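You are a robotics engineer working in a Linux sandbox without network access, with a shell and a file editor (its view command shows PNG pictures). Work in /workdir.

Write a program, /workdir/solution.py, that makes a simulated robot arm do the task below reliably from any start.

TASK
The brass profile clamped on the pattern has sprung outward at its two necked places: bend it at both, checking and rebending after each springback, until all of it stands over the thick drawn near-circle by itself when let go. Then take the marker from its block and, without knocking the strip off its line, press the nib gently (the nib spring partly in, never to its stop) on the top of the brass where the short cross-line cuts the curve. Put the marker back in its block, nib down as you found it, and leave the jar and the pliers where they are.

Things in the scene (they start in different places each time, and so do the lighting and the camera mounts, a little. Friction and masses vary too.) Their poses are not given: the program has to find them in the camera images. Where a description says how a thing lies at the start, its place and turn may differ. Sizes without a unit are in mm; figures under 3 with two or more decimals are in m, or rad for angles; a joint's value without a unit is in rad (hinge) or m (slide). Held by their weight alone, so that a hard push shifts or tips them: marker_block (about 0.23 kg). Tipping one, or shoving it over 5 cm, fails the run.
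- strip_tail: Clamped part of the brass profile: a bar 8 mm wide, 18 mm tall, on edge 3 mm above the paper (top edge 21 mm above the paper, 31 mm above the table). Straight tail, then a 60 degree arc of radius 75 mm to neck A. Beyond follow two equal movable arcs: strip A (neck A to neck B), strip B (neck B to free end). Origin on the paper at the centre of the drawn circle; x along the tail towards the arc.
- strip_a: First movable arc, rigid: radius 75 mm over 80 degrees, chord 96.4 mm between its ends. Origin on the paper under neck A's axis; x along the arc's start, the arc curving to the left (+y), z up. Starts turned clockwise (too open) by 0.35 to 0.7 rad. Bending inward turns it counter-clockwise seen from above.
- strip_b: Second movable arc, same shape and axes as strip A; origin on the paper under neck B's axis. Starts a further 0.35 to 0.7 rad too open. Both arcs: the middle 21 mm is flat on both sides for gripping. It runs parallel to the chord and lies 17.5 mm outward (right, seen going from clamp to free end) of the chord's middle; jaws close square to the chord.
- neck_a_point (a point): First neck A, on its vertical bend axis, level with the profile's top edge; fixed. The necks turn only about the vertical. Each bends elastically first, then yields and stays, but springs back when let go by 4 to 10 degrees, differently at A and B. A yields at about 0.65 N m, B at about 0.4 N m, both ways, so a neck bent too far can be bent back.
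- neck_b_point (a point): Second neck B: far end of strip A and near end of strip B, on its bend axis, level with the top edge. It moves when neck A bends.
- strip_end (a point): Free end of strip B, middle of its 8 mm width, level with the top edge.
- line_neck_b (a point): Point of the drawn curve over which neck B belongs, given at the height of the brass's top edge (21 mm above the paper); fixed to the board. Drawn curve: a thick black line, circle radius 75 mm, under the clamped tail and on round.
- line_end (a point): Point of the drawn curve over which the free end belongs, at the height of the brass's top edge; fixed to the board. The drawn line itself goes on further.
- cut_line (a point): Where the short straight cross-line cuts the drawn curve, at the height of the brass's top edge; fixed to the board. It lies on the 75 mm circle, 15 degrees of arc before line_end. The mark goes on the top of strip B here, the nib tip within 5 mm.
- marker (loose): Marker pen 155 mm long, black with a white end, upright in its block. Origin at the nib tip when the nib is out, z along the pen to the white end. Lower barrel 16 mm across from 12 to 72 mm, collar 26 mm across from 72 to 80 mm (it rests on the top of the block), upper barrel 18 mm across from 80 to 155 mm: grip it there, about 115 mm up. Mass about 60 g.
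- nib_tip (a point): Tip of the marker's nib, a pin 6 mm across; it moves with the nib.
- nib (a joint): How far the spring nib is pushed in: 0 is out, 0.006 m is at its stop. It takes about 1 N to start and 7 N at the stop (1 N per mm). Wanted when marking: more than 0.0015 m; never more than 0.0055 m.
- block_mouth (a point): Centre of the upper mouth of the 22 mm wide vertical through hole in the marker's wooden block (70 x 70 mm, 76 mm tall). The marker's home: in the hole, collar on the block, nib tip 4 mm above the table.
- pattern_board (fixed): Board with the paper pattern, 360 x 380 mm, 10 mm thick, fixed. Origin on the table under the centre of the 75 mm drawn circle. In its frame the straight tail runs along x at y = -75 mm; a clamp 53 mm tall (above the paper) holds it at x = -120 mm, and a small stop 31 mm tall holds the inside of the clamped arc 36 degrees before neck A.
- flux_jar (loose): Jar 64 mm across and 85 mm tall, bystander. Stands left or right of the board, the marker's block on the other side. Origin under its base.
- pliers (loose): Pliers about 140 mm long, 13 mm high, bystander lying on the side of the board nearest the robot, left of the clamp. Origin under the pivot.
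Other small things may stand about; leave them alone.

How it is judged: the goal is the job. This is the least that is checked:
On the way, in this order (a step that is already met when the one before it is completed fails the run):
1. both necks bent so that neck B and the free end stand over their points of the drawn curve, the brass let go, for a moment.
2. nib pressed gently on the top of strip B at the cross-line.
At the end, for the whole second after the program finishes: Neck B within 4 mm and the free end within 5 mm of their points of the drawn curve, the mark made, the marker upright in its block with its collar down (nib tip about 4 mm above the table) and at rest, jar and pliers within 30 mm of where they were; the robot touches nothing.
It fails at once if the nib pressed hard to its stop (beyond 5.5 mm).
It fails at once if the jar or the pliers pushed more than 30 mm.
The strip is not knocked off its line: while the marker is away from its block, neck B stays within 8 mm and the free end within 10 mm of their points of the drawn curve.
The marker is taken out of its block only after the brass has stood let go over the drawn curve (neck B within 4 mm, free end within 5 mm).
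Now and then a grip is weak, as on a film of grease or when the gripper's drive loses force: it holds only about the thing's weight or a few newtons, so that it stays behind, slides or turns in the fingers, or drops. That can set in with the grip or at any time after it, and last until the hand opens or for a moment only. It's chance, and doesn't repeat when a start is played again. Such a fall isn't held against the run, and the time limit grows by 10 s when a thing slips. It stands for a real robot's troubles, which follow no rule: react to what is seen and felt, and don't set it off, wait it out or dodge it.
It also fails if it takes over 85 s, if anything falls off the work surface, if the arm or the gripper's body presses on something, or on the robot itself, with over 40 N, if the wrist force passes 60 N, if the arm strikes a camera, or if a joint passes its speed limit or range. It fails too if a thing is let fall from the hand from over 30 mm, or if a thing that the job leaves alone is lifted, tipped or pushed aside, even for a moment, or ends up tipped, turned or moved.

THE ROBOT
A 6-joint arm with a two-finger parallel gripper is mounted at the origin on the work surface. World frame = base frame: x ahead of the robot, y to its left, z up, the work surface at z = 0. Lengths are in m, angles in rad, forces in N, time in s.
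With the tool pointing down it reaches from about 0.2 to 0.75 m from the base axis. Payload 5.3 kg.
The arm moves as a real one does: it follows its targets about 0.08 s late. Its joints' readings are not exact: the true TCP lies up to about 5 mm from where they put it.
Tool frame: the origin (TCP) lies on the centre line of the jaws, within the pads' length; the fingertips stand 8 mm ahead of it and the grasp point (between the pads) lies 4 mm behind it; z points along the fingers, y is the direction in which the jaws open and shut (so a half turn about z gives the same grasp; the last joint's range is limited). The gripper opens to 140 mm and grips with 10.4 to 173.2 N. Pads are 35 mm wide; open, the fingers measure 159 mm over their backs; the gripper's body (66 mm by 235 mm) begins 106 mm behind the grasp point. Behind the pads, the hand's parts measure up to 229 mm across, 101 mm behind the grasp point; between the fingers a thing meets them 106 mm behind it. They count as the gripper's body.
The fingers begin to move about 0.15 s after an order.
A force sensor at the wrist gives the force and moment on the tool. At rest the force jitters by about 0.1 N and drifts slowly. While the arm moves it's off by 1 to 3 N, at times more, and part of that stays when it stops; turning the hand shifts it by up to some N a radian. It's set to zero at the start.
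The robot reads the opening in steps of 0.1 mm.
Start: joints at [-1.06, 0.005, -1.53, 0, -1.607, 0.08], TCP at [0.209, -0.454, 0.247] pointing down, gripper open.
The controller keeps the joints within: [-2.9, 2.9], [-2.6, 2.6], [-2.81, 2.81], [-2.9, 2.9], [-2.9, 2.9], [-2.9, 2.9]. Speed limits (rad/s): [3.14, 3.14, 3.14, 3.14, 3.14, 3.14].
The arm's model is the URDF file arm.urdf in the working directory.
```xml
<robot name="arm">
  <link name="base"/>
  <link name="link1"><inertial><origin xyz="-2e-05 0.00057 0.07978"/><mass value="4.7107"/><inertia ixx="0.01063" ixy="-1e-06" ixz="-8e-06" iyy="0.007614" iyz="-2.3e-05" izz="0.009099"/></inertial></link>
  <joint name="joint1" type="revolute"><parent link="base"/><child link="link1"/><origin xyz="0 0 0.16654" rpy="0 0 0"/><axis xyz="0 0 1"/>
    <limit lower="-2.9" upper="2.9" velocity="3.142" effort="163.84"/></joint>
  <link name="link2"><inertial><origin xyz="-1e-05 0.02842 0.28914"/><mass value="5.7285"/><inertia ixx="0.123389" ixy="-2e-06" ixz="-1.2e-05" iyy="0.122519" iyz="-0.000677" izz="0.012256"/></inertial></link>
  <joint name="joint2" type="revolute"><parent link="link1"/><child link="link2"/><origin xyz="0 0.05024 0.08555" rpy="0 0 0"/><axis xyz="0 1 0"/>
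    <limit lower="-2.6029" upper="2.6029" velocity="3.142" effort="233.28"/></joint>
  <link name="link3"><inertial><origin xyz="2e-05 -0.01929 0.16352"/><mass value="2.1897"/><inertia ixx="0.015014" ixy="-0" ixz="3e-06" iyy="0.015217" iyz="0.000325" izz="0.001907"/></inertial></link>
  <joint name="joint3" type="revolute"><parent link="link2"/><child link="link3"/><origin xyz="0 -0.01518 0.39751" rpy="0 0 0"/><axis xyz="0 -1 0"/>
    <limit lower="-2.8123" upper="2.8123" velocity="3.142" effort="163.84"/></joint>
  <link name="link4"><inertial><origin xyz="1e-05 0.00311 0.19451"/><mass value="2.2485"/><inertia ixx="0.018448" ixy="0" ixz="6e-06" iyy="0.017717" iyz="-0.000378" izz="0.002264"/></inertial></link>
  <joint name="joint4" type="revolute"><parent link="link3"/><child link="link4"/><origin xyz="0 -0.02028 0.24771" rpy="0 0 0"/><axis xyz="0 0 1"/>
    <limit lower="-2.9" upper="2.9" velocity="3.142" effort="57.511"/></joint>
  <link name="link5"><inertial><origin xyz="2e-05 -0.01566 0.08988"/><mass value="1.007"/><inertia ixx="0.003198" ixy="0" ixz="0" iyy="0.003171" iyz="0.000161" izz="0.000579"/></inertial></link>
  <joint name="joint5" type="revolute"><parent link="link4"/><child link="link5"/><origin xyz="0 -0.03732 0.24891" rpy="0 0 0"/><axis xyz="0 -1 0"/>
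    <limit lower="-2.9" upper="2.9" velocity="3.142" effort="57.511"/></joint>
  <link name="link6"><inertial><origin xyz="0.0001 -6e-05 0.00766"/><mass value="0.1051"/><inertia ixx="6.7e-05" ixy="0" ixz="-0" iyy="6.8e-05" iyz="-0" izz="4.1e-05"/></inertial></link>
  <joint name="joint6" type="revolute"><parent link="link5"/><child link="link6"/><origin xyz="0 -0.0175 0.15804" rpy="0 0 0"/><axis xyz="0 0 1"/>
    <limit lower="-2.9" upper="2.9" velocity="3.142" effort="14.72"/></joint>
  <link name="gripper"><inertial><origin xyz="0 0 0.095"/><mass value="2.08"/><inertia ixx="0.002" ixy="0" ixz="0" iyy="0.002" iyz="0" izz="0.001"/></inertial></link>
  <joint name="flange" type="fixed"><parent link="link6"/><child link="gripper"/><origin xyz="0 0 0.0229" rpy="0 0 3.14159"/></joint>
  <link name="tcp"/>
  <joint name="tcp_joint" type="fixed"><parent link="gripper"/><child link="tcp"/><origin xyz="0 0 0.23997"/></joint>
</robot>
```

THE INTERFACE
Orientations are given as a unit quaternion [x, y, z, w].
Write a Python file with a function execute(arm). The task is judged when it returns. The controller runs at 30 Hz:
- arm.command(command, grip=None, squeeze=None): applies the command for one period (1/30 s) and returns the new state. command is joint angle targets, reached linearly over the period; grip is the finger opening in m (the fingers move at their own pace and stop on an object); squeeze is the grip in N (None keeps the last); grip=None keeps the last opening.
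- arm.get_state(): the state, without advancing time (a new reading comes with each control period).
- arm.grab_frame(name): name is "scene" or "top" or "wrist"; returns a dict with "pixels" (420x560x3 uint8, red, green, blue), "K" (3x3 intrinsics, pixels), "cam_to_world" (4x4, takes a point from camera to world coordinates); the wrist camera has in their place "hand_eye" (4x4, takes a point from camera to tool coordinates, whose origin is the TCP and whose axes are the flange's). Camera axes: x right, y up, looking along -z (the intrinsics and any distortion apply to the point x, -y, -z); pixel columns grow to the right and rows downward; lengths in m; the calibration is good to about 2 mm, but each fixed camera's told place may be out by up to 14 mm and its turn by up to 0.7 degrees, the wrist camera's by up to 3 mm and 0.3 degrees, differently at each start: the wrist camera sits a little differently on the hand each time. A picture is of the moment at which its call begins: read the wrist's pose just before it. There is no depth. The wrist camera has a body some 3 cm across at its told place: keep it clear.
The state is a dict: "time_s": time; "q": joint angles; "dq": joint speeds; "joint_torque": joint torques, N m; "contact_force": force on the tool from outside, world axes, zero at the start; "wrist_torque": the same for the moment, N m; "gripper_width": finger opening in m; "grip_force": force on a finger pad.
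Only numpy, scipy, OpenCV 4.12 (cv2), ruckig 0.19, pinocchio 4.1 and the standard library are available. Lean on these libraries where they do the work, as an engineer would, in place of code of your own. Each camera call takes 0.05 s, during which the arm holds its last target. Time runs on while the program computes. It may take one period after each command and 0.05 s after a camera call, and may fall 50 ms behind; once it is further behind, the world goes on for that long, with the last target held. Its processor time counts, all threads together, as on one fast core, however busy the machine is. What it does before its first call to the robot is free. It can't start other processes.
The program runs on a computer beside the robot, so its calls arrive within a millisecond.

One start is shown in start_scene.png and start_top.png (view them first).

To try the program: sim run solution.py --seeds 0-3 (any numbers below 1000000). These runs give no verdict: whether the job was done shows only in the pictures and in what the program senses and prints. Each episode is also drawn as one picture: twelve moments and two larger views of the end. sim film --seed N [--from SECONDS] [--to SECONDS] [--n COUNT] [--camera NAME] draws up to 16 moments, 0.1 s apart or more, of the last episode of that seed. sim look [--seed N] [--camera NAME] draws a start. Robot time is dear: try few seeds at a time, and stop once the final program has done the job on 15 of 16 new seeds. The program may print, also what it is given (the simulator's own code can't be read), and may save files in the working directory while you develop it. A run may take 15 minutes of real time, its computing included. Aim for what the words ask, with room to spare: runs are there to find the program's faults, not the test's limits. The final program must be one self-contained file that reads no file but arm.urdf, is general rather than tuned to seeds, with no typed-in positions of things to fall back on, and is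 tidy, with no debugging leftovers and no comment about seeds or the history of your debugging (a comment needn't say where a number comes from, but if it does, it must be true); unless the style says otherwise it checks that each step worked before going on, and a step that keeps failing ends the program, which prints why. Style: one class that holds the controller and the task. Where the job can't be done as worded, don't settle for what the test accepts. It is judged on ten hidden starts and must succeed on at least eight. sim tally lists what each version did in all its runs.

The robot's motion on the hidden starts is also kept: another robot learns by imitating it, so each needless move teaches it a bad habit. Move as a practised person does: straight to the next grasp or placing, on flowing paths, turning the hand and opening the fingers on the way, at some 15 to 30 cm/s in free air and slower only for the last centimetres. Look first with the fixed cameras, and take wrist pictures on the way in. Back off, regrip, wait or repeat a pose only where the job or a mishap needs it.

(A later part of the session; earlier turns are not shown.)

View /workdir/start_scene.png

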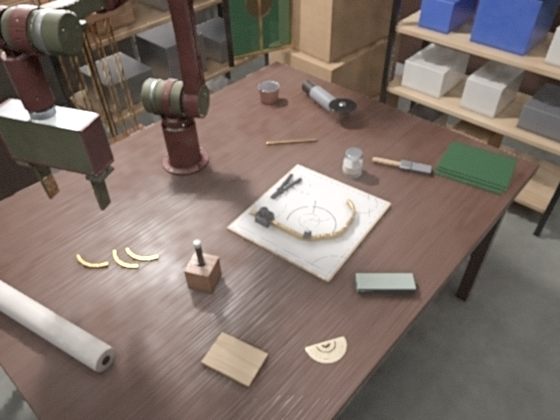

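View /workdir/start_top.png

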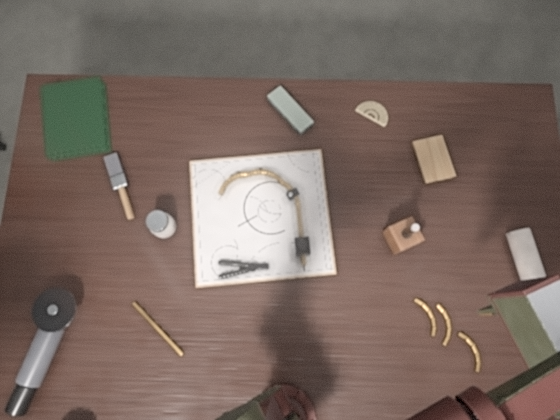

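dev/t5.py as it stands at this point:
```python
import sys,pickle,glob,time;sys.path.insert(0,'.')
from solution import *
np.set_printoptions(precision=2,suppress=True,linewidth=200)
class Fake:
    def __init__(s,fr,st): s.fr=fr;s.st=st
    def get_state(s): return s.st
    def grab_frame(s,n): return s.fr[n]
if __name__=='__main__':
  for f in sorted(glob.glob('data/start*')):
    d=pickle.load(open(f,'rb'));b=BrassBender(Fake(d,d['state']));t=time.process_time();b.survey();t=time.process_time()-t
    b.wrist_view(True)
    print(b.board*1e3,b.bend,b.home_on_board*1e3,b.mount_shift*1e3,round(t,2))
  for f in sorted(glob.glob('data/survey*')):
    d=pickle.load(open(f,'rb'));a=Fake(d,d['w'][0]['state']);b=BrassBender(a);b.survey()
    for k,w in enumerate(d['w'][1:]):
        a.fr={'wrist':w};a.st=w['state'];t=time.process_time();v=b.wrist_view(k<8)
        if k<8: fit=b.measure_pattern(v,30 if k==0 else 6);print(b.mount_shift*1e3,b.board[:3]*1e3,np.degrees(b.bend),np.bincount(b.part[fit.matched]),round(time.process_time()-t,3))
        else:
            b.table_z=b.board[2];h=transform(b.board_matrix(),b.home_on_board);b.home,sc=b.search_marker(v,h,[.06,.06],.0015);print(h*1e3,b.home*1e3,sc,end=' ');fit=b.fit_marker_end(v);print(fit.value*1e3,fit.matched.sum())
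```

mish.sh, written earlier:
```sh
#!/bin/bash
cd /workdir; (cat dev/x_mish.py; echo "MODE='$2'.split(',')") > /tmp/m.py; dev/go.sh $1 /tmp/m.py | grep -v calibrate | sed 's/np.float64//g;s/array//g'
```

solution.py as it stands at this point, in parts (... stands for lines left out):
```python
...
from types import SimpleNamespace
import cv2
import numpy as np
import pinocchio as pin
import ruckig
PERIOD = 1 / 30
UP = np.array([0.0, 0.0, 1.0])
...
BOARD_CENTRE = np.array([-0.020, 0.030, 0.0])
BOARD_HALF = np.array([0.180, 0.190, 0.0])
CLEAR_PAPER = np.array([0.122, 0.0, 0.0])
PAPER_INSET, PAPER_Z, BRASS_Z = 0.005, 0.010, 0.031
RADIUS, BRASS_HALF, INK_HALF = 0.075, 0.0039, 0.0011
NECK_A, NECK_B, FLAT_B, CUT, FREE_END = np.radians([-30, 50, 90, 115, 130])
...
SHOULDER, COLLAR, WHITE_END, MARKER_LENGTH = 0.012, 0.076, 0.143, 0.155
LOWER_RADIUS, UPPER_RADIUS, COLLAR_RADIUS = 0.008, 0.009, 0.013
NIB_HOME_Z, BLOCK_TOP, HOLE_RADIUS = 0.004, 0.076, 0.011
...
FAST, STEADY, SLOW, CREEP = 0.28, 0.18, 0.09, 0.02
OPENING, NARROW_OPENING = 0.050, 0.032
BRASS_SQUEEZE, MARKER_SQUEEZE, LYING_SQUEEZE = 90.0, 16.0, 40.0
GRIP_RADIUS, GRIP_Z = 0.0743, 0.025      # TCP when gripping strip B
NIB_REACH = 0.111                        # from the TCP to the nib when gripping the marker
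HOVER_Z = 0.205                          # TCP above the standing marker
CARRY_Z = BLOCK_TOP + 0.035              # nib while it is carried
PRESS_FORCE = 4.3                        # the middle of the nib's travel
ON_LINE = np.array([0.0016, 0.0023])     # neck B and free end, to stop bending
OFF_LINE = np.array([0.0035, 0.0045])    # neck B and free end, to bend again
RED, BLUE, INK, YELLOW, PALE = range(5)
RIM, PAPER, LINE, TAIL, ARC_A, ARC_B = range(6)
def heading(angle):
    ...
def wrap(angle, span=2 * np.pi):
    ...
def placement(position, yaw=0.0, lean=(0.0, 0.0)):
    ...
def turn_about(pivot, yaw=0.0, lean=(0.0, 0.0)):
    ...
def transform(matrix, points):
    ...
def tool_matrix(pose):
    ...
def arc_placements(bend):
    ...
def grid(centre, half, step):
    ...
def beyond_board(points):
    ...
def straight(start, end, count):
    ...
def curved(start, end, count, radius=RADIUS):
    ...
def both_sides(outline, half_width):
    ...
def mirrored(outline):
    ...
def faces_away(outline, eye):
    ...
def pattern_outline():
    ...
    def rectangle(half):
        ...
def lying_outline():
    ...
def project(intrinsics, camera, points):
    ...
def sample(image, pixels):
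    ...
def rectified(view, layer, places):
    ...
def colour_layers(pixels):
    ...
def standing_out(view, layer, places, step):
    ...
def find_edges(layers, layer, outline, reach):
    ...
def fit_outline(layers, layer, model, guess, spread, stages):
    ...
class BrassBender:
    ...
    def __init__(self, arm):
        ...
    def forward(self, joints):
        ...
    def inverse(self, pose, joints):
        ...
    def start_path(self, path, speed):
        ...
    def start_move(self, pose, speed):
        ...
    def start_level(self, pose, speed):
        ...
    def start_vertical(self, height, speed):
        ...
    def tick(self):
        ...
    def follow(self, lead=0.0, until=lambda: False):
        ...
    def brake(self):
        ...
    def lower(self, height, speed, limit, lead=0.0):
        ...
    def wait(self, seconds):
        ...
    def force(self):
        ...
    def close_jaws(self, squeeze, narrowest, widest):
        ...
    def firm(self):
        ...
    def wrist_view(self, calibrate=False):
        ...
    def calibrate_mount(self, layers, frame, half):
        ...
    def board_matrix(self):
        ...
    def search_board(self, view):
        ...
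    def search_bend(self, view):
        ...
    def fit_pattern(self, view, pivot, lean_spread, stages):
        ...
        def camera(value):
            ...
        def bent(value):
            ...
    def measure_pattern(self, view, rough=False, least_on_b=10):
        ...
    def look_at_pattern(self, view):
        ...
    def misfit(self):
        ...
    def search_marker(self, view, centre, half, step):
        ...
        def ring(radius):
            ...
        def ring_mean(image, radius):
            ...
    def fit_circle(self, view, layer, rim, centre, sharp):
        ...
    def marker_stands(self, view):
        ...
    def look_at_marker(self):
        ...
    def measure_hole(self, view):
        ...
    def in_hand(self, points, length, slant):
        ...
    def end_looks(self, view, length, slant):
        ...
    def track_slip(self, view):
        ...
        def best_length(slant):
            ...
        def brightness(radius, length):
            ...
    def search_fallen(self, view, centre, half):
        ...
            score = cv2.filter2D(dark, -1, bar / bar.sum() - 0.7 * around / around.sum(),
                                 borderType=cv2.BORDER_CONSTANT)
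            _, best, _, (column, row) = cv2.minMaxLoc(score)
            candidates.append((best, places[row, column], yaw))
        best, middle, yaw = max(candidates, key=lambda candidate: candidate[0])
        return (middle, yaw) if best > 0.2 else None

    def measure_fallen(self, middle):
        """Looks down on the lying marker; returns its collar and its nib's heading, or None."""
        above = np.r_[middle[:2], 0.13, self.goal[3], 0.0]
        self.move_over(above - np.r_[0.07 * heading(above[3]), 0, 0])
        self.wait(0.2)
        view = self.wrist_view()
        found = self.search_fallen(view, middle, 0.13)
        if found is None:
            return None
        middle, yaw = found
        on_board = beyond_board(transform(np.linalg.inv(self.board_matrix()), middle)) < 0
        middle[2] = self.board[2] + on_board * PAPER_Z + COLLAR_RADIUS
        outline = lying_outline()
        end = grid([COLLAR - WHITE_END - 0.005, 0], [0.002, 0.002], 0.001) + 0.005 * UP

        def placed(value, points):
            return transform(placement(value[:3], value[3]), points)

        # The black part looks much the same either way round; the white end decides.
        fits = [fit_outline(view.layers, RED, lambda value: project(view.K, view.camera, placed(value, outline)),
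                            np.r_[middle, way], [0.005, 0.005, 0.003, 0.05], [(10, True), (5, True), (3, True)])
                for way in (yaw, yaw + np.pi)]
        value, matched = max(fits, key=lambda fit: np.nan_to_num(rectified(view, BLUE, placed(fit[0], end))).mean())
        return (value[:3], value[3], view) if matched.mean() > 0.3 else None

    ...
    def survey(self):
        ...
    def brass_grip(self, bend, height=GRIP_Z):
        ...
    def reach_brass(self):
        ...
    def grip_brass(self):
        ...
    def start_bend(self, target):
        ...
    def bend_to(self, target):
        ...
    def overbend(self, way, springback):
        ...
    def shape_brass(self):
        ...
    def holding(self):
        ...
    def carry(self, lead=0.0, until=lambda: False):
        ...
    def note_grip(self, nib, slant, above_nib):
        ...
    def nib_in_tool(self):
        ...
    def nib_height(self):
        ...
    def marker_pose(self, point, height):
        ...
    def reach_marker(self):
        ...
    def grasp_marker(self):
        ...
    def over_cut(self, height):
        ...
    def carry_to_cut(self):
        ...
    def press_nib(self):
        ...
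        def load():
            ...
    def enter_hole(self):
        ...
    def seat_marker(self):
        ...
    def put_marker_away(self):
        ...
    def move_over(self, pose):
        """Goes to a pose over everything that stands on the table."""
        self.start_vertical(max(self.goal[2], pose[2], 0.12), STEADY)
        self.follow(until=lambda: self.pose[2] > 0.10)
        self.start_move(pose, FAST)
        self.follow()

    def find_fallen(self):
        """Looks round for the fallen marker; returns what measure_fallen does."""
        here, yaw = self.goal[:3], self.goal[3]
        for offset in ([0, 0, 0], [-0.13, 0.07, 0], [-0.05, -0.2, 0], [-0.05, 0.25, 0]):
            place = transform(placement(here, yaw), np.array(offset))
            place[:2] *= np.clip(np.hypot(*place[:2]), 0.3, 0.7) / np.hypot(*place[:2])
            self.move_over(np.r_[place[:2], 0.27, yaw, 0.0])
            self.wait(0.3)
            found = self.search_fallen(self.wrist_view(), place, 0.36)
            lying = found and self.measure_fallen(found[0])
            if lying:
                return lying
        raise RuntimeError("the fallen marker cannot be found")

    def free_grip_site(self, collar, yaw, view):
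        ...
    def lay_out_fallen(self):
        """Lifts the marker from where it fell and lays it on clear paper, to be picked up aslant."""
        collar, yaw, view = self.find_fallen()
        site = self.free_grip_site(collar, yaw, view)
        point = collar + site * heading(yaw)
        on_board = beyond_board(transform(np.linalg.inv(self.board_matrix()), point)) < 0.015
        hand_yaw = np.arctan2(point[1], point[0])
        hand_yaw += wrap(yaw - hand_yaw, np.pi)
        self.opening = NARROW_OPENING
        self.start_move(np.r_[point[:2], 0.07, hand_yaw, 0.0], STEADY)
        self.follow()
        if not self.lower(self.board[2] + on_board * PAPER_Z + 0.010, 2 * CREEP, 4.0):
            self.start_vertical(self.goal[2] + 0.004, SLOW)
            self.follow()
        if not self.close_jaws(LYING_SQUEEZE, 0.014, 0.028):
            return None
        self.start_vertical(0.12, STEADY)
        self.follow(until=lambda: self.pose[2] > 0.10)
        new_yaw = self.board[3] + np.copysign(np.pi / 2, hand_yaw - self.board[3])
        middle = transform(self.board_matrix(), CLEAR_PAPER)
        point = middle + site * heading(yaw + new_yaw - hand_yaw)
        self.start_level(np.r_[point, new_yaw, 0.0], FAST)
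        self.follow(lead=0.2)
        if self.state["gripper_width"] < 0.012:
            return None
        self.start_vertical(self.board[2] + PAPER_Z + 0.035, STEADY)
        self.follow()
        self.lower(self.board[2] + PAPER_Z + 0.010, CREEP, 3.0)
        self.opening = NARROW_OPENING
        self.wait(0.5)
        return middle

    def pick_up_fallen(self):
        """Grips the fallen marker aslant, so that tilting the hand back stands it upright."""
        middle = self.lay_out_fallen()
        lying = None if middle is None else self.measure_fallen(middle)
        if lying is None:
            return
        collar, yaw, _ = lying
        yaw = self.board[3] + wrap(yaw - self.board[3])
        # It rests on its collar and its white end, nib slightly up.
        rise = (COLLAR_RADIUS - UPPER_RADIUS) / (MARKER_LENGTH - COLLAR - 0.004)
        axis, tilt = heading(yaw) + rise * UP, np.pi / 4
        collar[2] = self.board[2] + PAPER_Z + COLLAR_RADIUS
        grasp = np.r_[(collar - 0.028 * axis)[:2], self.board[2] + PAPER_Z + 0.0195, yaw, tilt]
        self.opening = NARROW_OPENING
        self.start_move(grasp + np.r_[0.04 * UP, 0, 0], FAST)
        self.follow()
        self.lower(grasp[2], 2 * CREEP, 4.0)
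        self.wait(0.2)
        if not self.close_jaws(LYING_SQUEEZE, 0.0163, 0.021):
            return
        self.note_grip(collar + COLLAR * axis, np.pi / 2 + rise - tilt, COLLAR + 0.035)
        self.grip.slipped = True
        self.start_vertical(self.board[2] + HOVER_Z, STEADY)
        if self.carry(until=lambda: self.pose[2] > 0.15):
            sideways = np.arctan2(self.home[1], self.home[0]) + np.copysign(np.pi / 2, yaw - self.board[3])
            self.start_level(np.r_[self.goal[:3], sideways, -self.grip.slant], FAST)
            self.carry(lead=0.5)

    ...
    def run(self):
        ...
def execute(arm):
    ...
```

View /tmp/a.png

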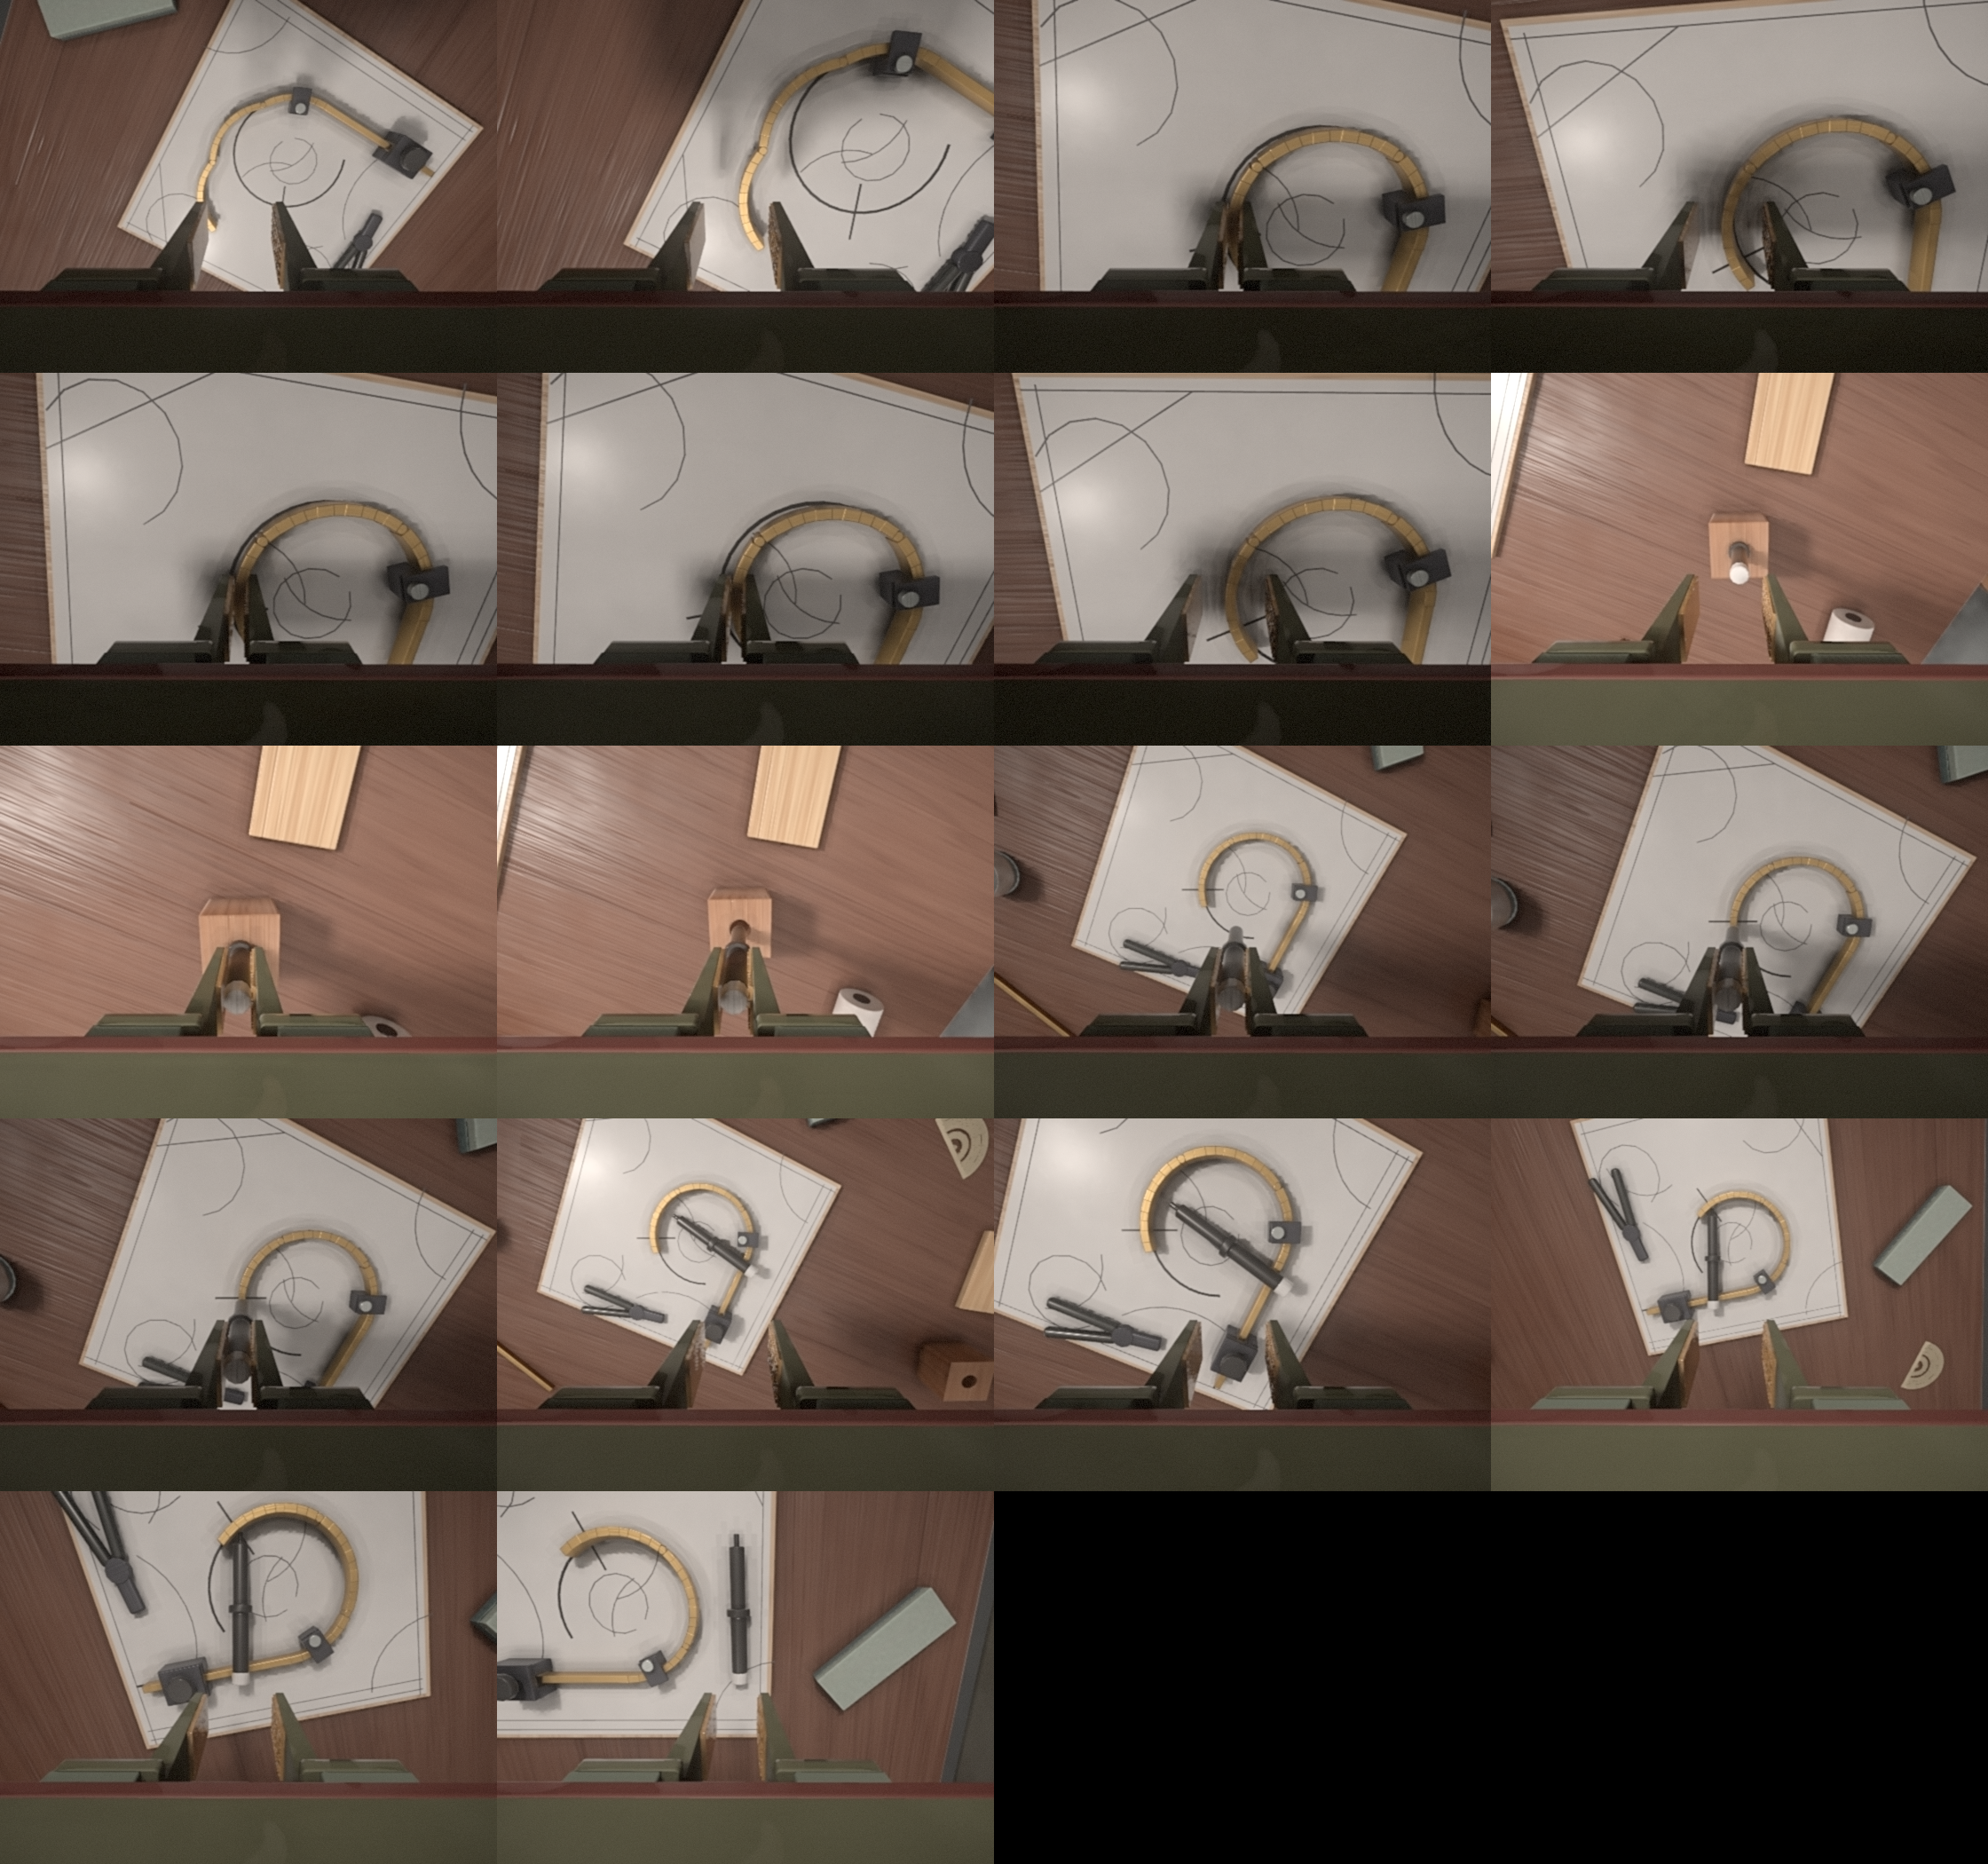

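```bash
cd /workdir && cat > dev/t17.py <<'E'
import sys;sys.path+=['.','dev']
from t5 import *
S=[]
for f in sorted(glob.glob('data/start*')):
    d=pickle.load(open(f,'rb'));b=BrassBender(Fake(d,d['state']));b.survey()
    S.append((b.board.copy(),transform(b.board_matrix(),b.home_on_board)))
    print(S[-1][0],S[-1][1])
def check(way):
    q=b.joints;Q=[];err=0
    for u,v in zip(way,way[1:]):
        for s in np.linspace(0,1,40):
            p=u+s*(v-u);q=b.inverse(p,q);Q.append(q);err=max(err,np.abs(b.forward(q)-tool_matrix(p)).max())
    Q=np.array(Q);return Q,err
for bd,h in S+[(np.array([.62,y,0,w]),np.array([hx,hy,0])) for y in(-.06,.06) for w in(-.35,.35) for hx,hy in((.38,.42),(.58,.45),(.58,-.45),(.38,-.35))]:
  out=[]
  for sg in(-1,1):
    B=placement(bd[:3],bd[3]);yaw=bd[3]+sg*np.pi/2;p=transform(B,CLEAR_PAPER+[0,-sg*.028,.03]);az=np.arctan2(h[1],h[0]);sw=az+sg*np.pi/2
    hp=h[:2]+.085*np.sin(.0)*heading(sw)[:2]
    way=[b.goal,np.r_[p[:2],.15,yaw,0],np.r_[p,yaw,.785],np.r_[p[:2],.2,yaw,.785],np.r_[hp,.21,sw,-.84],np.r_[hp,.11,sw,-.84],np.r_[hp,.2,sw,0]]
    Q,e=check(way);out.append(f"err {e:.0e} max {np.abs(Q).max():.2f} elbow {np.abs(Q[:,2]).min():.2f} w {np.abs(Q[:,4]).min():.2f} step {np.abs(np.diff(Q[120:160],axis=0)).max()*40:.1f}")
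  print(bd[[0,1,3]],h[:2],out)
E
python3 dev/t17.py
```

```text
[ 0.48 -0.01  0.    0.06] [0.41 0.38 0.  ]
[ 0.58  0.01  0.   -0.06] [ 0.41 -0.42  0.  ]
[ 0.54 -0.02  0.   -0.18] [ 0.48 -0.43  0.  ]
[ 0.57  0.06  0.   -0.07] [ 0.45 -0.4   0.  ]
[ 0.48 -0.02  0.   -0.12] [0.46 0.35 0.  ]
[0.53 0.04 0.   0.06] [0.43 0.39 0.  ]
[ 0.49 -0.03  0.    0.03] [0.47 0.34 0.  ]
[ 0.58 -0.01  0.    0.2 ] [0.53 0.3  0.  ]
[ 0.52 -0.06  0.   -0.29] [0.46 0.4  0.  ]
[ 0.47 -0.05  0.   -0.21] [ 0.47 -0.41  0.  ]
[ 0.55 -0.    0.   -0.27] [0.41 0.41 0.  ]
[ 0.57  0.06  0.   -0.02] [ 0.54 -0.42  0.  ]
[0.61 0.04 0.   0.33] [0.42 0.41 0.  ]
[ 0.56 -0.03  0.   -0.32] [0.46 0.42 0.  ]
[ 0.54 -0.04  0.   -0.06] [0.49 0.37 0.  ]
[0.58 0.04 0.   0.07] [0.4  0.42 0.  ]
[ 0.49 -0.    0.   -0.17] [0.49 0.39 0.  ]
[ 0.58  0.01  0.   -0.12] [ 0.49 -0.32  0.  ]
[ 0.52  0.05  0.   -0.11] [0.45 0.35 0.  ]
[ 0.5  -0.04  0.    0.01] [ 0.49 -0.37  0.  ]
[ 0.48 -0.01  0.06] [0.41 0.38] ['err 4e-14 max 2.31 elbow 1.34 w 1.37 step 1.7', 'err 1e-12 max 2.21 elbow 1.12 w 1.44 step 2.2']
[ 0.58  0.01 -0.06] [ 0.41 -0.42] ['err 1e-12 max 2.21 elbow 0.83 w 1.48 step 2.2', 'err 6e-14 max 2.03 elbow 0.89 w 1.48 step 1.7']
[ 0.54 -0.02 -0.18] [ 0.48 -0.43] ['err 6e-13 max 2.29 elbow 0.98 w 1.47 step 1.9', 'err 2e-14 max 2.08 elbow 1.13 w 1.41 step 1.7']
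[ 0.57  0.06 -0.07] [ 0.45 -0.4 ] ['err 3e-12 max 2.25 elbow 0.79 w 1.48 step 2.1', 'err 4e-14 max 2.03 elbow 1.03 w 1.43 step 1.7']
[ 0.48 -0.02 -0.12] [0.46 0.35] ['err 5e-14 max 2.35 elbow 1.25 w 1.42 step 1.7', 'err 6e-13 max 2.16 elbow 1.26 w 1.40 step 2.1']
[0.53 0.04 0.06] [0.43 0.39] ['err 3e-14 max 2.27 elbow 1.16 w 1.43 step 1.7', 'err 6e-13 max 2.13 elbow 1.03 w 1.45 step 2.0']
[ 0.49 -0.03  0.03] [0.47 0.34] ['err 3e-14 max 2.30 elbow 1.28 w 1.38 step 1.7', 'err 7e-13 max 2.19 elbow 1.08 w 1.44 step 2.0']
[ 0.58 -0.01  0.2 ] [0.53 0.3 ] ['err 7e-14 max 2.16 elbow 1.10 w 1.37 step 1.7', 'err 5e-12 max 2.10 elbow 0.52 w 1.48 step 2.4']
[ 0.52 -0.06 -0.29] [0.46 0.4 ] ['err 1e-13 max 2.31 elbow 0.99 w 1.47 step 1.9', 'err 8e-13 max 2.08 elbow 1.20 w 1.39 step 2.2']
[ 0.47 -0.05 -0.21] [ 0.47 -0.41] ['err 5e-13 max 2.35 elbow 1.14 w 1.42 step 1.9', 'err 3e-14 max 2.16 elbow 1.27 w 1.39 step 1.7']
[ 0.55 -0.   -0.27] [0.41 0.41] ['err 9e-12 max 2.30 elbow 0.77 w 1.47 step 2.9', 'err 6e-13 max 2.03 elbow 1.21 w 1.37 step 2.2']
[ 0.57  0.06 -0.02] [ 0.54 -0.42] ['err 2e-12 max 2.23 elbow 0.81 w 1.48 step 2.0', 'err 6e-14 max 2.03 elbow 0.97 w 1.45 step 1.7']
[0.61 0.04 0.33] [0.42 0.41] ['err 5e-13 max 2.11 elbow 0.99 w 1.36 step 1.7', 'err 2e-04 max 2.19 elbow 0.03 w 1.49 step 8.9']
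[ 0.56 -0.03 -0.32] [0.46 0.42] ['err 3e-11 max 2.28 elbow 0.69 w 1.48 step 3.0', 'err 6e-13 max 2.02 elbow 1.18 w 1.37 step 2.2']
[ 0.54 -0.04 -0.06] [0.49 0.37] ['err 2e-14 max 2.24 elbow 1.11 w 1.44 step 1.7', 'err 6e-13 max 2.11 elbow 0.94 w 1.47 step 2.0']
[0.58 0.04 0.07] [0.4  0.42] ['err 2e-13 max 2.19 elbow 0.94 w 1.48 step 1.8', 'err 8e-13 max 2.05 elbow 0.80 w 1.48 step 2.0']
[ 0.49 -0.   -0.17] [0.49 0.39] ['err 3e-14 max 2.35 elbow 1.13 w 1.45 step 1.7', 'err 4e-13 max 2.12 elbow 1.26 w 1.38 step 2.0']
[ 0.58  0.01 -0.12] [ 0.49 -0.32] ['err 1e-12 max 2.22 elbow 0.78 w 1.48 step 1.9', 'err 4e-14 max 2.03 elbow 0.97 w 1.45 step 1.7']
[ 0.52  0.05 -0.11] [0.45 0.35] ['err 6e-14 max 2.32 elbow 0.98 w 1.46 step 1.7', 'err 3e-13 max 2.08 elbow 1.21 w 1.39 step 1.9']
[ 0.5  -0.04  0.01] [ 0.49 -0.37] ['err 3e-13 max 2.27 elbow 1.18 w 1.38 step 1.9', 'err 4e-14 max 2.18 elbow 1.02 w 1.45 step 1.7']
[ 0.62 -0.06 -0.35] [0.38 0.42] ['err 9e-02 max 2.78 elbow 0.02 w 1.50 step 7.8', 'err 1e-12 max 1.94 elbow 0.93 w 1.43 step 2.4']
[ 0.62 -0.06 -0.35] [0.58 0.45] ['err 9e-02 max 2.53 elbow 0.02 w 1.50 step 10.7', 'err 4e-13 max 1.94 elbow 0.82 w 1.43 step 2.0']
[ 0.62 -0.06 -0.35] [ 0.58 -0.45] ['err 9e-02 max 2.27 elbow 0.02 w 1.50 step 18.1', 'err 1e-13 max 1.94 elbow 0.82 w 1.43 step 1.7']
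[ 0.62 -0.06 -0.35] [ 0.38 -0.35] ['err 9e-02 max 2.88 elbow 0.02 w 1.50 step 9.4', 'err 1e-13 max 1.94 elbow 0.93 w 1.43 step 1.7']
[ 0.62 -0.06  0.35] [0.38 0.42] ['err 2e-13 max 2.07 elbow 0.98 w 1.24 step 1.7', 'err 2e+00 max 931.70 elbow 0.01 w 0.13 step 13596.8']
[ 0.62 -0.06  0.35] [0.58 0.45] ['err 2e-13 max 2.07 elbow 0.68 w 1.24 step 1.7', 'err 2e+00 max 1138.27 elbow 0.01 w 0.13 step 5409.1']
[ 0.62 -0.06  0.35] [ 0.58 -0.45] ['err 2e-13 max 2.07 elbow 0.68 w 1.24 step 1.7', 'err 2e+00 max 959.00 elbow 0.01 w 0.13 step 987.5']
[ 0.62 -0.06  0.35] [ 0.38 -0.35] ['err 3e-13 max 2.07 elbow 0.98 w 1.24 step 2.1', 'err 2e+00 max 1715.46 elbow 0.01 w 0.13 step 20262.6']
[ 0.62  0.06 -0.35] [0.38 0.42] ['err 2e+00 max 1092.21 elbow 0.01 w 1.49 step 4590.1', 'err 4e-13 max 1.90 elbow 0.98 w 1.30 step 2.1']
[ 0.62  0.06 -0.35] [0.58 0.45] ['err 2e+00 max 1092.21 elbow 0.01 w 1.49 step 1504.4', 'err 2e-13 max 1.90 elbow 0.82 w 1.30 step 1.7']
[ 0.62  0.06 -0.35] [ 0.58 -0.45] ['err 2e+00 max 1219.02 elbow 0.01 w 1.49 step 11952.3', 'err 2e-13 max 1.90 elbow 0.82 w 1.30 step 1.7']
[ 0.62  0.06 -0.35] [ 0.38 -0.35] ['err 2e+00 max 1092.21 elbow 0.01 w 1.49 step 3123.4', 'err 2e-13 max 1.90 elbow 0.98 w 1.30 step 1.7']
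[0.62 0.06 0.35] [0.38 0.42] ['err 1e-12 max 2.09 elbow 0.93 w 1.37 step 1.7', 'err 4e-01 max 2.52 elbow 0.01 w 1.49 step 8.1']
[0.62 0.06 0.35] [0.58 0.45] ['err 1e-12 max 2.09 elbow 0.68 w 1.37 step 1.7', 'err 4e-01 max 2.52 elbow 0.01 w 1.49 step 6.3']
[0.62 0.06 0.35] [ 0.58 -0.45] ['err 1e-12 max 2.09 elbow 0.68 w 1.37 step 2.0', 'err 4e-01 max 2.52 elbow 0.01 w 1.49 step 8.2']
[0.62 0.06 0.35] [ 0.38 -0.35] ['err 1e-12 max 2.09 elbow 0.93 w 1.37 step 2.4', 'err 4e-01 max 2.52 elbow 0.01 w 1.48 step 9.9']
```

```bash
cd /workdir && python3 - <<'E'
s=open('solution.py').read()
a=s.index('    def measure_fallen(self, middle):');b=s.index('        found = self.search_fallen(view, middle, 0.13)')
s=s[:a]+'''    def fit_fallen(self, view, middle):
        """The lying marker's collar and its nib's heading in a picture, or None."""
'''+s[b:]
s=s.replace("return (value[:3], value[3], view) if matched.mean() > 0.3 else None","return (value[:3], value[3]) if matched.mean() > 0.3 else None")
s=s.replace('''    def find_fallen(self):
''','''    def measure_fallen(self, middle):
        """Watches the marker from above until it lies still.

        Returns its collar, its nib's heading and the last picture, or None.
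        """
        above = np.r_[middle[:2], 0.13, self.goal[3], 0.0]
        self.move_over(above - np.r_[0.07 * heading(above[3]), 0, 0])
        for attempt in range(12):
            self.wait(0.25)
            view = self.wrist_view()
            lying = self.fit_fallen(view, middle)
            if lying is None:
                return None
            if attempt and np.linalg.norm((lying[0] - middle)[:2]) < 0.0015:
                break
            middle = lying[0]
        return *lying, view

    def find_fallen(self):
''')
s=s.replace('''        new_yaw = self.board[3] + np.copysign(np.pi / 2, hand_yaw - self.board[3])
        middle = transform(self.board_matrix(), CLEAR_PAPER)
''','''        # Laid square to the arm, it can be gripped aslant from either end within reach.
        middle = transform(self.board_matrix(), CLEAR_PAPER)
        outward = np.clip(np.arctan2(middle[1], middle[0]), self.board[3] - 0.25, self.board[3] + 0.25)
        new_yaw = outward + np.copysign(np.pi / 2, hand_yaw - outward)
''')
s=s.replace('''            self.start_level(np.r_[self.goal[:3], sideways, -self.grip.slant], FAST)
            self.carry(lead=0.5)
''','''            self.start_level(np.r_[self.home, sideways, -self.grip.slant], FAST)
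            self.carry(lead=1.0)
''')
open('solution.py','w').write(s)
E
sed -i 's/yaw=bd\[3\]+sg\*np.pi\/2;p=transform(B,CLEAR_PAPER+\[0,-sg\*.028,.03\]);/p=transform(B,CLEAR_PAPER+[0,-sg*.028,.03]);m=transform(B,CLEAR_PAPER);yaw=np.clip(np.arctan2(m[1],m[0]),bd[3]-.25,bd[3]+.25)+sg*np.pi\/2;/' dev/t17.py; python3 dev/t17.py | tail -26; dev/mish.sh 13 drop_cut
```

```text
[ 0.55 -0.   -0.27] [0.41 0.41] ['err 6e-14 max 2.23 elbow 1.07 w 1.45 step 1.7', 'err 1e-12 max 2.11 elbow 0.97 w 1.47 step 2.2']
[ 0.57  0.06 -0.02] [ 0.54 -0.42] ['err 5e-13 max 2.20 elbow 0.94 w 1.47 step 2.0', 'err 6e-14 max 2.07 elbow 0.84 w 1.48 step 1.7']
[0.61 0.04 0.33] [0.42 0.41] ['err 5e-13 max 2.17 elbow 0.85 w 1.48 step 1.8', 'err 6e-13 max 2.01 elbow 0.64 w 1.49 step 1.9']
[ 0.56 -0.03 -0.32] [0.46 0.42] ['err 6e-14 max 2.22 elbow 1.02 w 1.46 step 1.7', 'err 9e-13 max 2.10 elbow 0.93 w 1.48 step 2.2']
[ 0.54 -0.04 -0.06] [0.49 0.37] ['err 2e-14 max 2.24 elbow 1.10 w 1.44 step 1.7', 'err 6e-13 max 2.10 elbow 0.95 w 1.47 step 2.0']
[0.58 0.04 0.07] [0.4  0.42] ['err 2e-13 max 2.19 elbow 0.94 w 1.48 step 1.8', 'err 8e-13 max 2.05 elbow 0.79 w 1.48 step 2.0']
[ 0.49 -0.   -0.17] [0.49 0.39] ['err 2e-14 max 2.31 elbow 1.13 w 1.41 step 1.7', 'err 6e-13 max 2.17 elbow 1.16 w 1.43 step 2.0']
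[ 0.58  0.01 -0.12] [ 0.49 -0.32] ['err 4e-13 max 2.20 elbow 0.94 w 1.48 step 1.9', 'err 4e-14 max 2.06 elbow 0.83 w 1.48 step 1.7']
[ 0.52  0.05 -0.11] [0.45 0.35] ['err 4e-14 max 2.27 elbow 1.16 w 1.43 step 1.7', 'err 5e-13 max 2.14 elbow 1.05 w 1.45 step 1.9']
[ 0.5  -0.04  0.01] [ 0.49 -0.37] ['err 4e-13 max 2.30 elbow 1.18 w 1.41 step 1.9', 'err 3e-14 max 2.15 elbow 1.09 w 1.44 step 1.7']
[ 0.62 -0.06 -0.35] [0.38 0.42] ['err 7e-11 max 2.13 elbow 0.71 w 1.50 step 3.3', 'err 3e-12 max 2.00 elbow 0.63 w 1.49 step 2.4']
[ 0.62 -0.06 -0.35] [0.58 0.45] ['err 1e-12 max 2.13 elbow 0.68 w 1.50 step 1.7', 'err 2e-12 max 2.00 elbow 0.63 w 1.50 step 2.0']
[ 0.62 -0.06 -0.35] [ 0.58 -0.45] ['err 7e-13 max 2.13 elbow 0.68 w 1.50 step 1.7', 'err 1e-13 max 2.00 elbow 0.63 w 1.50 step 1.7']
[ 0.62 -0.06 -0.35] [ 0.38 -0.35] ['err 2e-12 max 2.13 elbow 0.71 w 1.50 step 2.0', 'err 1e-12 max 2.00 elbow 0.63 w 1.48 step 2.5']
[ 0.62 -0.06  0.35] [0.38 0.42] ['err 2e-13 max 2.13 elbow 0.98 w 1.43 step 1.7', 'err 7e-09 max 2.05 elbow 0.30 w 1.49 step 4.6']
[ 0.62 -0.06  0.35] [0.58 0.45] ['err 2e-13 max 2.13 elbow 0.68 w 1.43 step 1.7', 'err 1e-09 max 2.05 elbow 0.30 w 1.50 step 3.3']
[ 0.62 -0.06  0.35] [ 0.58 -0.45] ['err 2e-13 max 2.13 elbow 0.68 w 1.43 step 1.7', 'err 3e-10 max 2.05 elbow 0.30 w 1.50 step 3.1']
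[ 0.62 -0.06  0.35] [ 0.38 -0.35] ['err 8e-13 max 2.13 elbow 0.98 w 1.43 step 2.2', 'err 2e-08 max 2.05 elbow 0.30 w 1.48 step 5.4']
[ 0.62  0.06 -0.35] [0.38 0.42] ['err 2e-08 max 2.15 elbow 0.45 w 1.49 step 5.0', 'err 7e-13 max 1.99 elbow 0.88 w 1.47 step 2.1']
[ 0.62  0.06 -0.35] [0.58 0.45] ['err 4e-10 max 2.15 elbow 0.45 w 1.49 step 2.8', 'err 2e-13 max 1.99 elbow 0.82 w 1.47 step 1.7']
[ 0.62  0.06 -0.35] [ 0.58 -0.45] ['err 1e-09 max 2.15 elbow 0.45 w 1.49 step 3.0', 'err 2e-13 max 1.99 elbow 0.82 w 1.47 step 1.7']
[ 0.62  0.06 -0.35] [ 0.38 -0.35] ['err 7e-09 max 2.15 elbow 0.45 w 1.49 step 4.2', 'err 2e-13 max 1.99 elbow 0.88 w 1.47 step 1.7']
[0.62 0.06 0.35] [0.38 0.42] ['err 2e-12 max 2.15 elbow 0.78 w 1.49 step 2.1', 'err 2e-12 max 1.98 elbow 0.56 w 1.49 step 2.2']
[0.62 0.06 0.35] [0.58 0.45] ['err 1e-12 max 2.15 elbow 0.68 w 1.49 step 1.7', 'err 2e-12 max 1.98 elbow 0.56 w 1.49 step 1.7']
[0.62 0.06 0.35] [ 0.58 -0.45] ['err 2e-12 max 2.15 elbow 0.68 w 1.49 step 2.0', 'err 2e-12 max 1.98 elbow 0.56 w 1.49 step 2.0']
[0.62 0.06 0.35] [ 0.38 -0.35] ['err 2e-12 max 2.15 elbow 0.78 w 1.49 step 2.4', 'err 5e-11 max 1.98 elbow 0.56 w 1.48 step 3.5']
seed 13: ran (51.94 s, 0.59 s of it while the program computed)
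  peaks (forces smoothed over 0.04 s; joint_speed as a share of its limit): {'wrist_N': 19.72, 'joint_speed': 0.33}
  printed:
    2.98 [1] measure_pattern True [559.71  50.52  -3.6 ] [-21.82 -39.18] [ 36.5  120.16] [ 0 57 75 17 32 17]
    4.03 [2] measure_pattern True [559.15  50.6   -2.63] [-21.62 -39.28] [ 36.17 119.81] [  0  17 100  12  23  32]
    5.18 [2] close_jaws True 0.008701 86.2
    8.22 [3] bend_to True [5. 5.] -> [4.89 4.73]
    9.30 [4] measure_pattern True [558.8   50.43  -2.52] [-1.26 -2.63] [2.12 7.25] [ 0 24 12  8 23 25]
    9.75 [4] close_jaws True 0.008813999999999999 84.9
    10.88 [5] bend_to True [3.84 5.05] -> [4.1  4.43]
    11.80 [6] bend_to True [6.14 7.35] -> [5.83 7.7 ]
    12.85 [7] measure_pattern True [558.86  50.59  -2.44] [-0.1   0.76] [0.17 1.1 ] [ 0 31 11  8 23 26]
    15.63 [8] marker_stands True [ 530.84 -422.09    1.56] at [ 524.65 -421.7   202.56]
    16.98 [8] close_jaws True 0.017627999999999998 16.0
    17.80 [10] track_slip (([  0.33,  -0.  , -11.88]), 123.0, (0.0), False)
    19.92 [11] track_slip (([  0.33,  -0.  , -11.88]), 123.0, (0.0), False)
    20.93 [12] track_slip (([  0.33,  -0.  , -11.88]), 123.0, (0.0), False)
    20.93 [12] measure_pattern True [559.47  50.56  -2.72] [0.01 0.81] [0.02 1.39] [ 0 55 22 14 24 28]
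    20.93 [12] carry_to_cut True
    EMULATE drop_cut 22.15
    22.55 [13] track_slip (([  0.33,  -0.  , -11.88]), 123.0, (0.0), False)
    22.55 [13] press_nib True F 4.50 depth -7.9
    23.73 [13] enter_hole False
    25.10 [14] search_fallen (([505.09,  49.21,  15.28]), (70.0))
    26.71 [15] search_fallen (([498.09,  36.21,  15.28]), (70.0))
    27.08 [16] search_fallen (([500.52,  35.5 ,  15.28]), (70.0))
    27.08 [16] measure_fallen (([498.56,  39.57,  20.73]), (67.254433860428))
    27.08 [16] free_grip_site -0.028
    30.24 [16] lower True 0.0
    30.54 [16] close_jaws True 0.017063 39.8
    34.91 [16] lower True 0.0
    35.41 [16] lay_out_fallen [ 0.68  0.05 -0.  ]
    37.11 [17] search_fallen (([680.45,  44.05,  15.28]), (95.0))
    37.42 [18] search_fallen (([678.9 ,  46.49,  15.28]), (95.0))
    37.42 [18] measure_fallen (([679.81,  47.45,  16.25]), (96.15293394222945))
    40.27 [18] lower True -0.0
    40.77 [18] close_jaws True 0.017176 40.0
    43.74 [18] pick_up_fallen None
    44.44 [19] track_slip (([-10.73,  -0.  ,   1.18]), 111.0, (48.1), True)
    44.44 [19] measure_hole [ 530.58 -420.91    1.56]
    47.33 [19] lower True 0.0
    47.33 [19] enter_hole True
    48.36 [19] lower True 0.1
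    50.59 [20] marker_stands True [ 532.1  -420.47    1.28] at [ 530.58 -420.91  202.28]
    50.59 [20] run None
    weak: []
    data/run_221300696.pkl
seed 13 drawn, picture: /workdir/pics/film_42_13.png
1 run
```

View /workdir/pics/film_42_13.png

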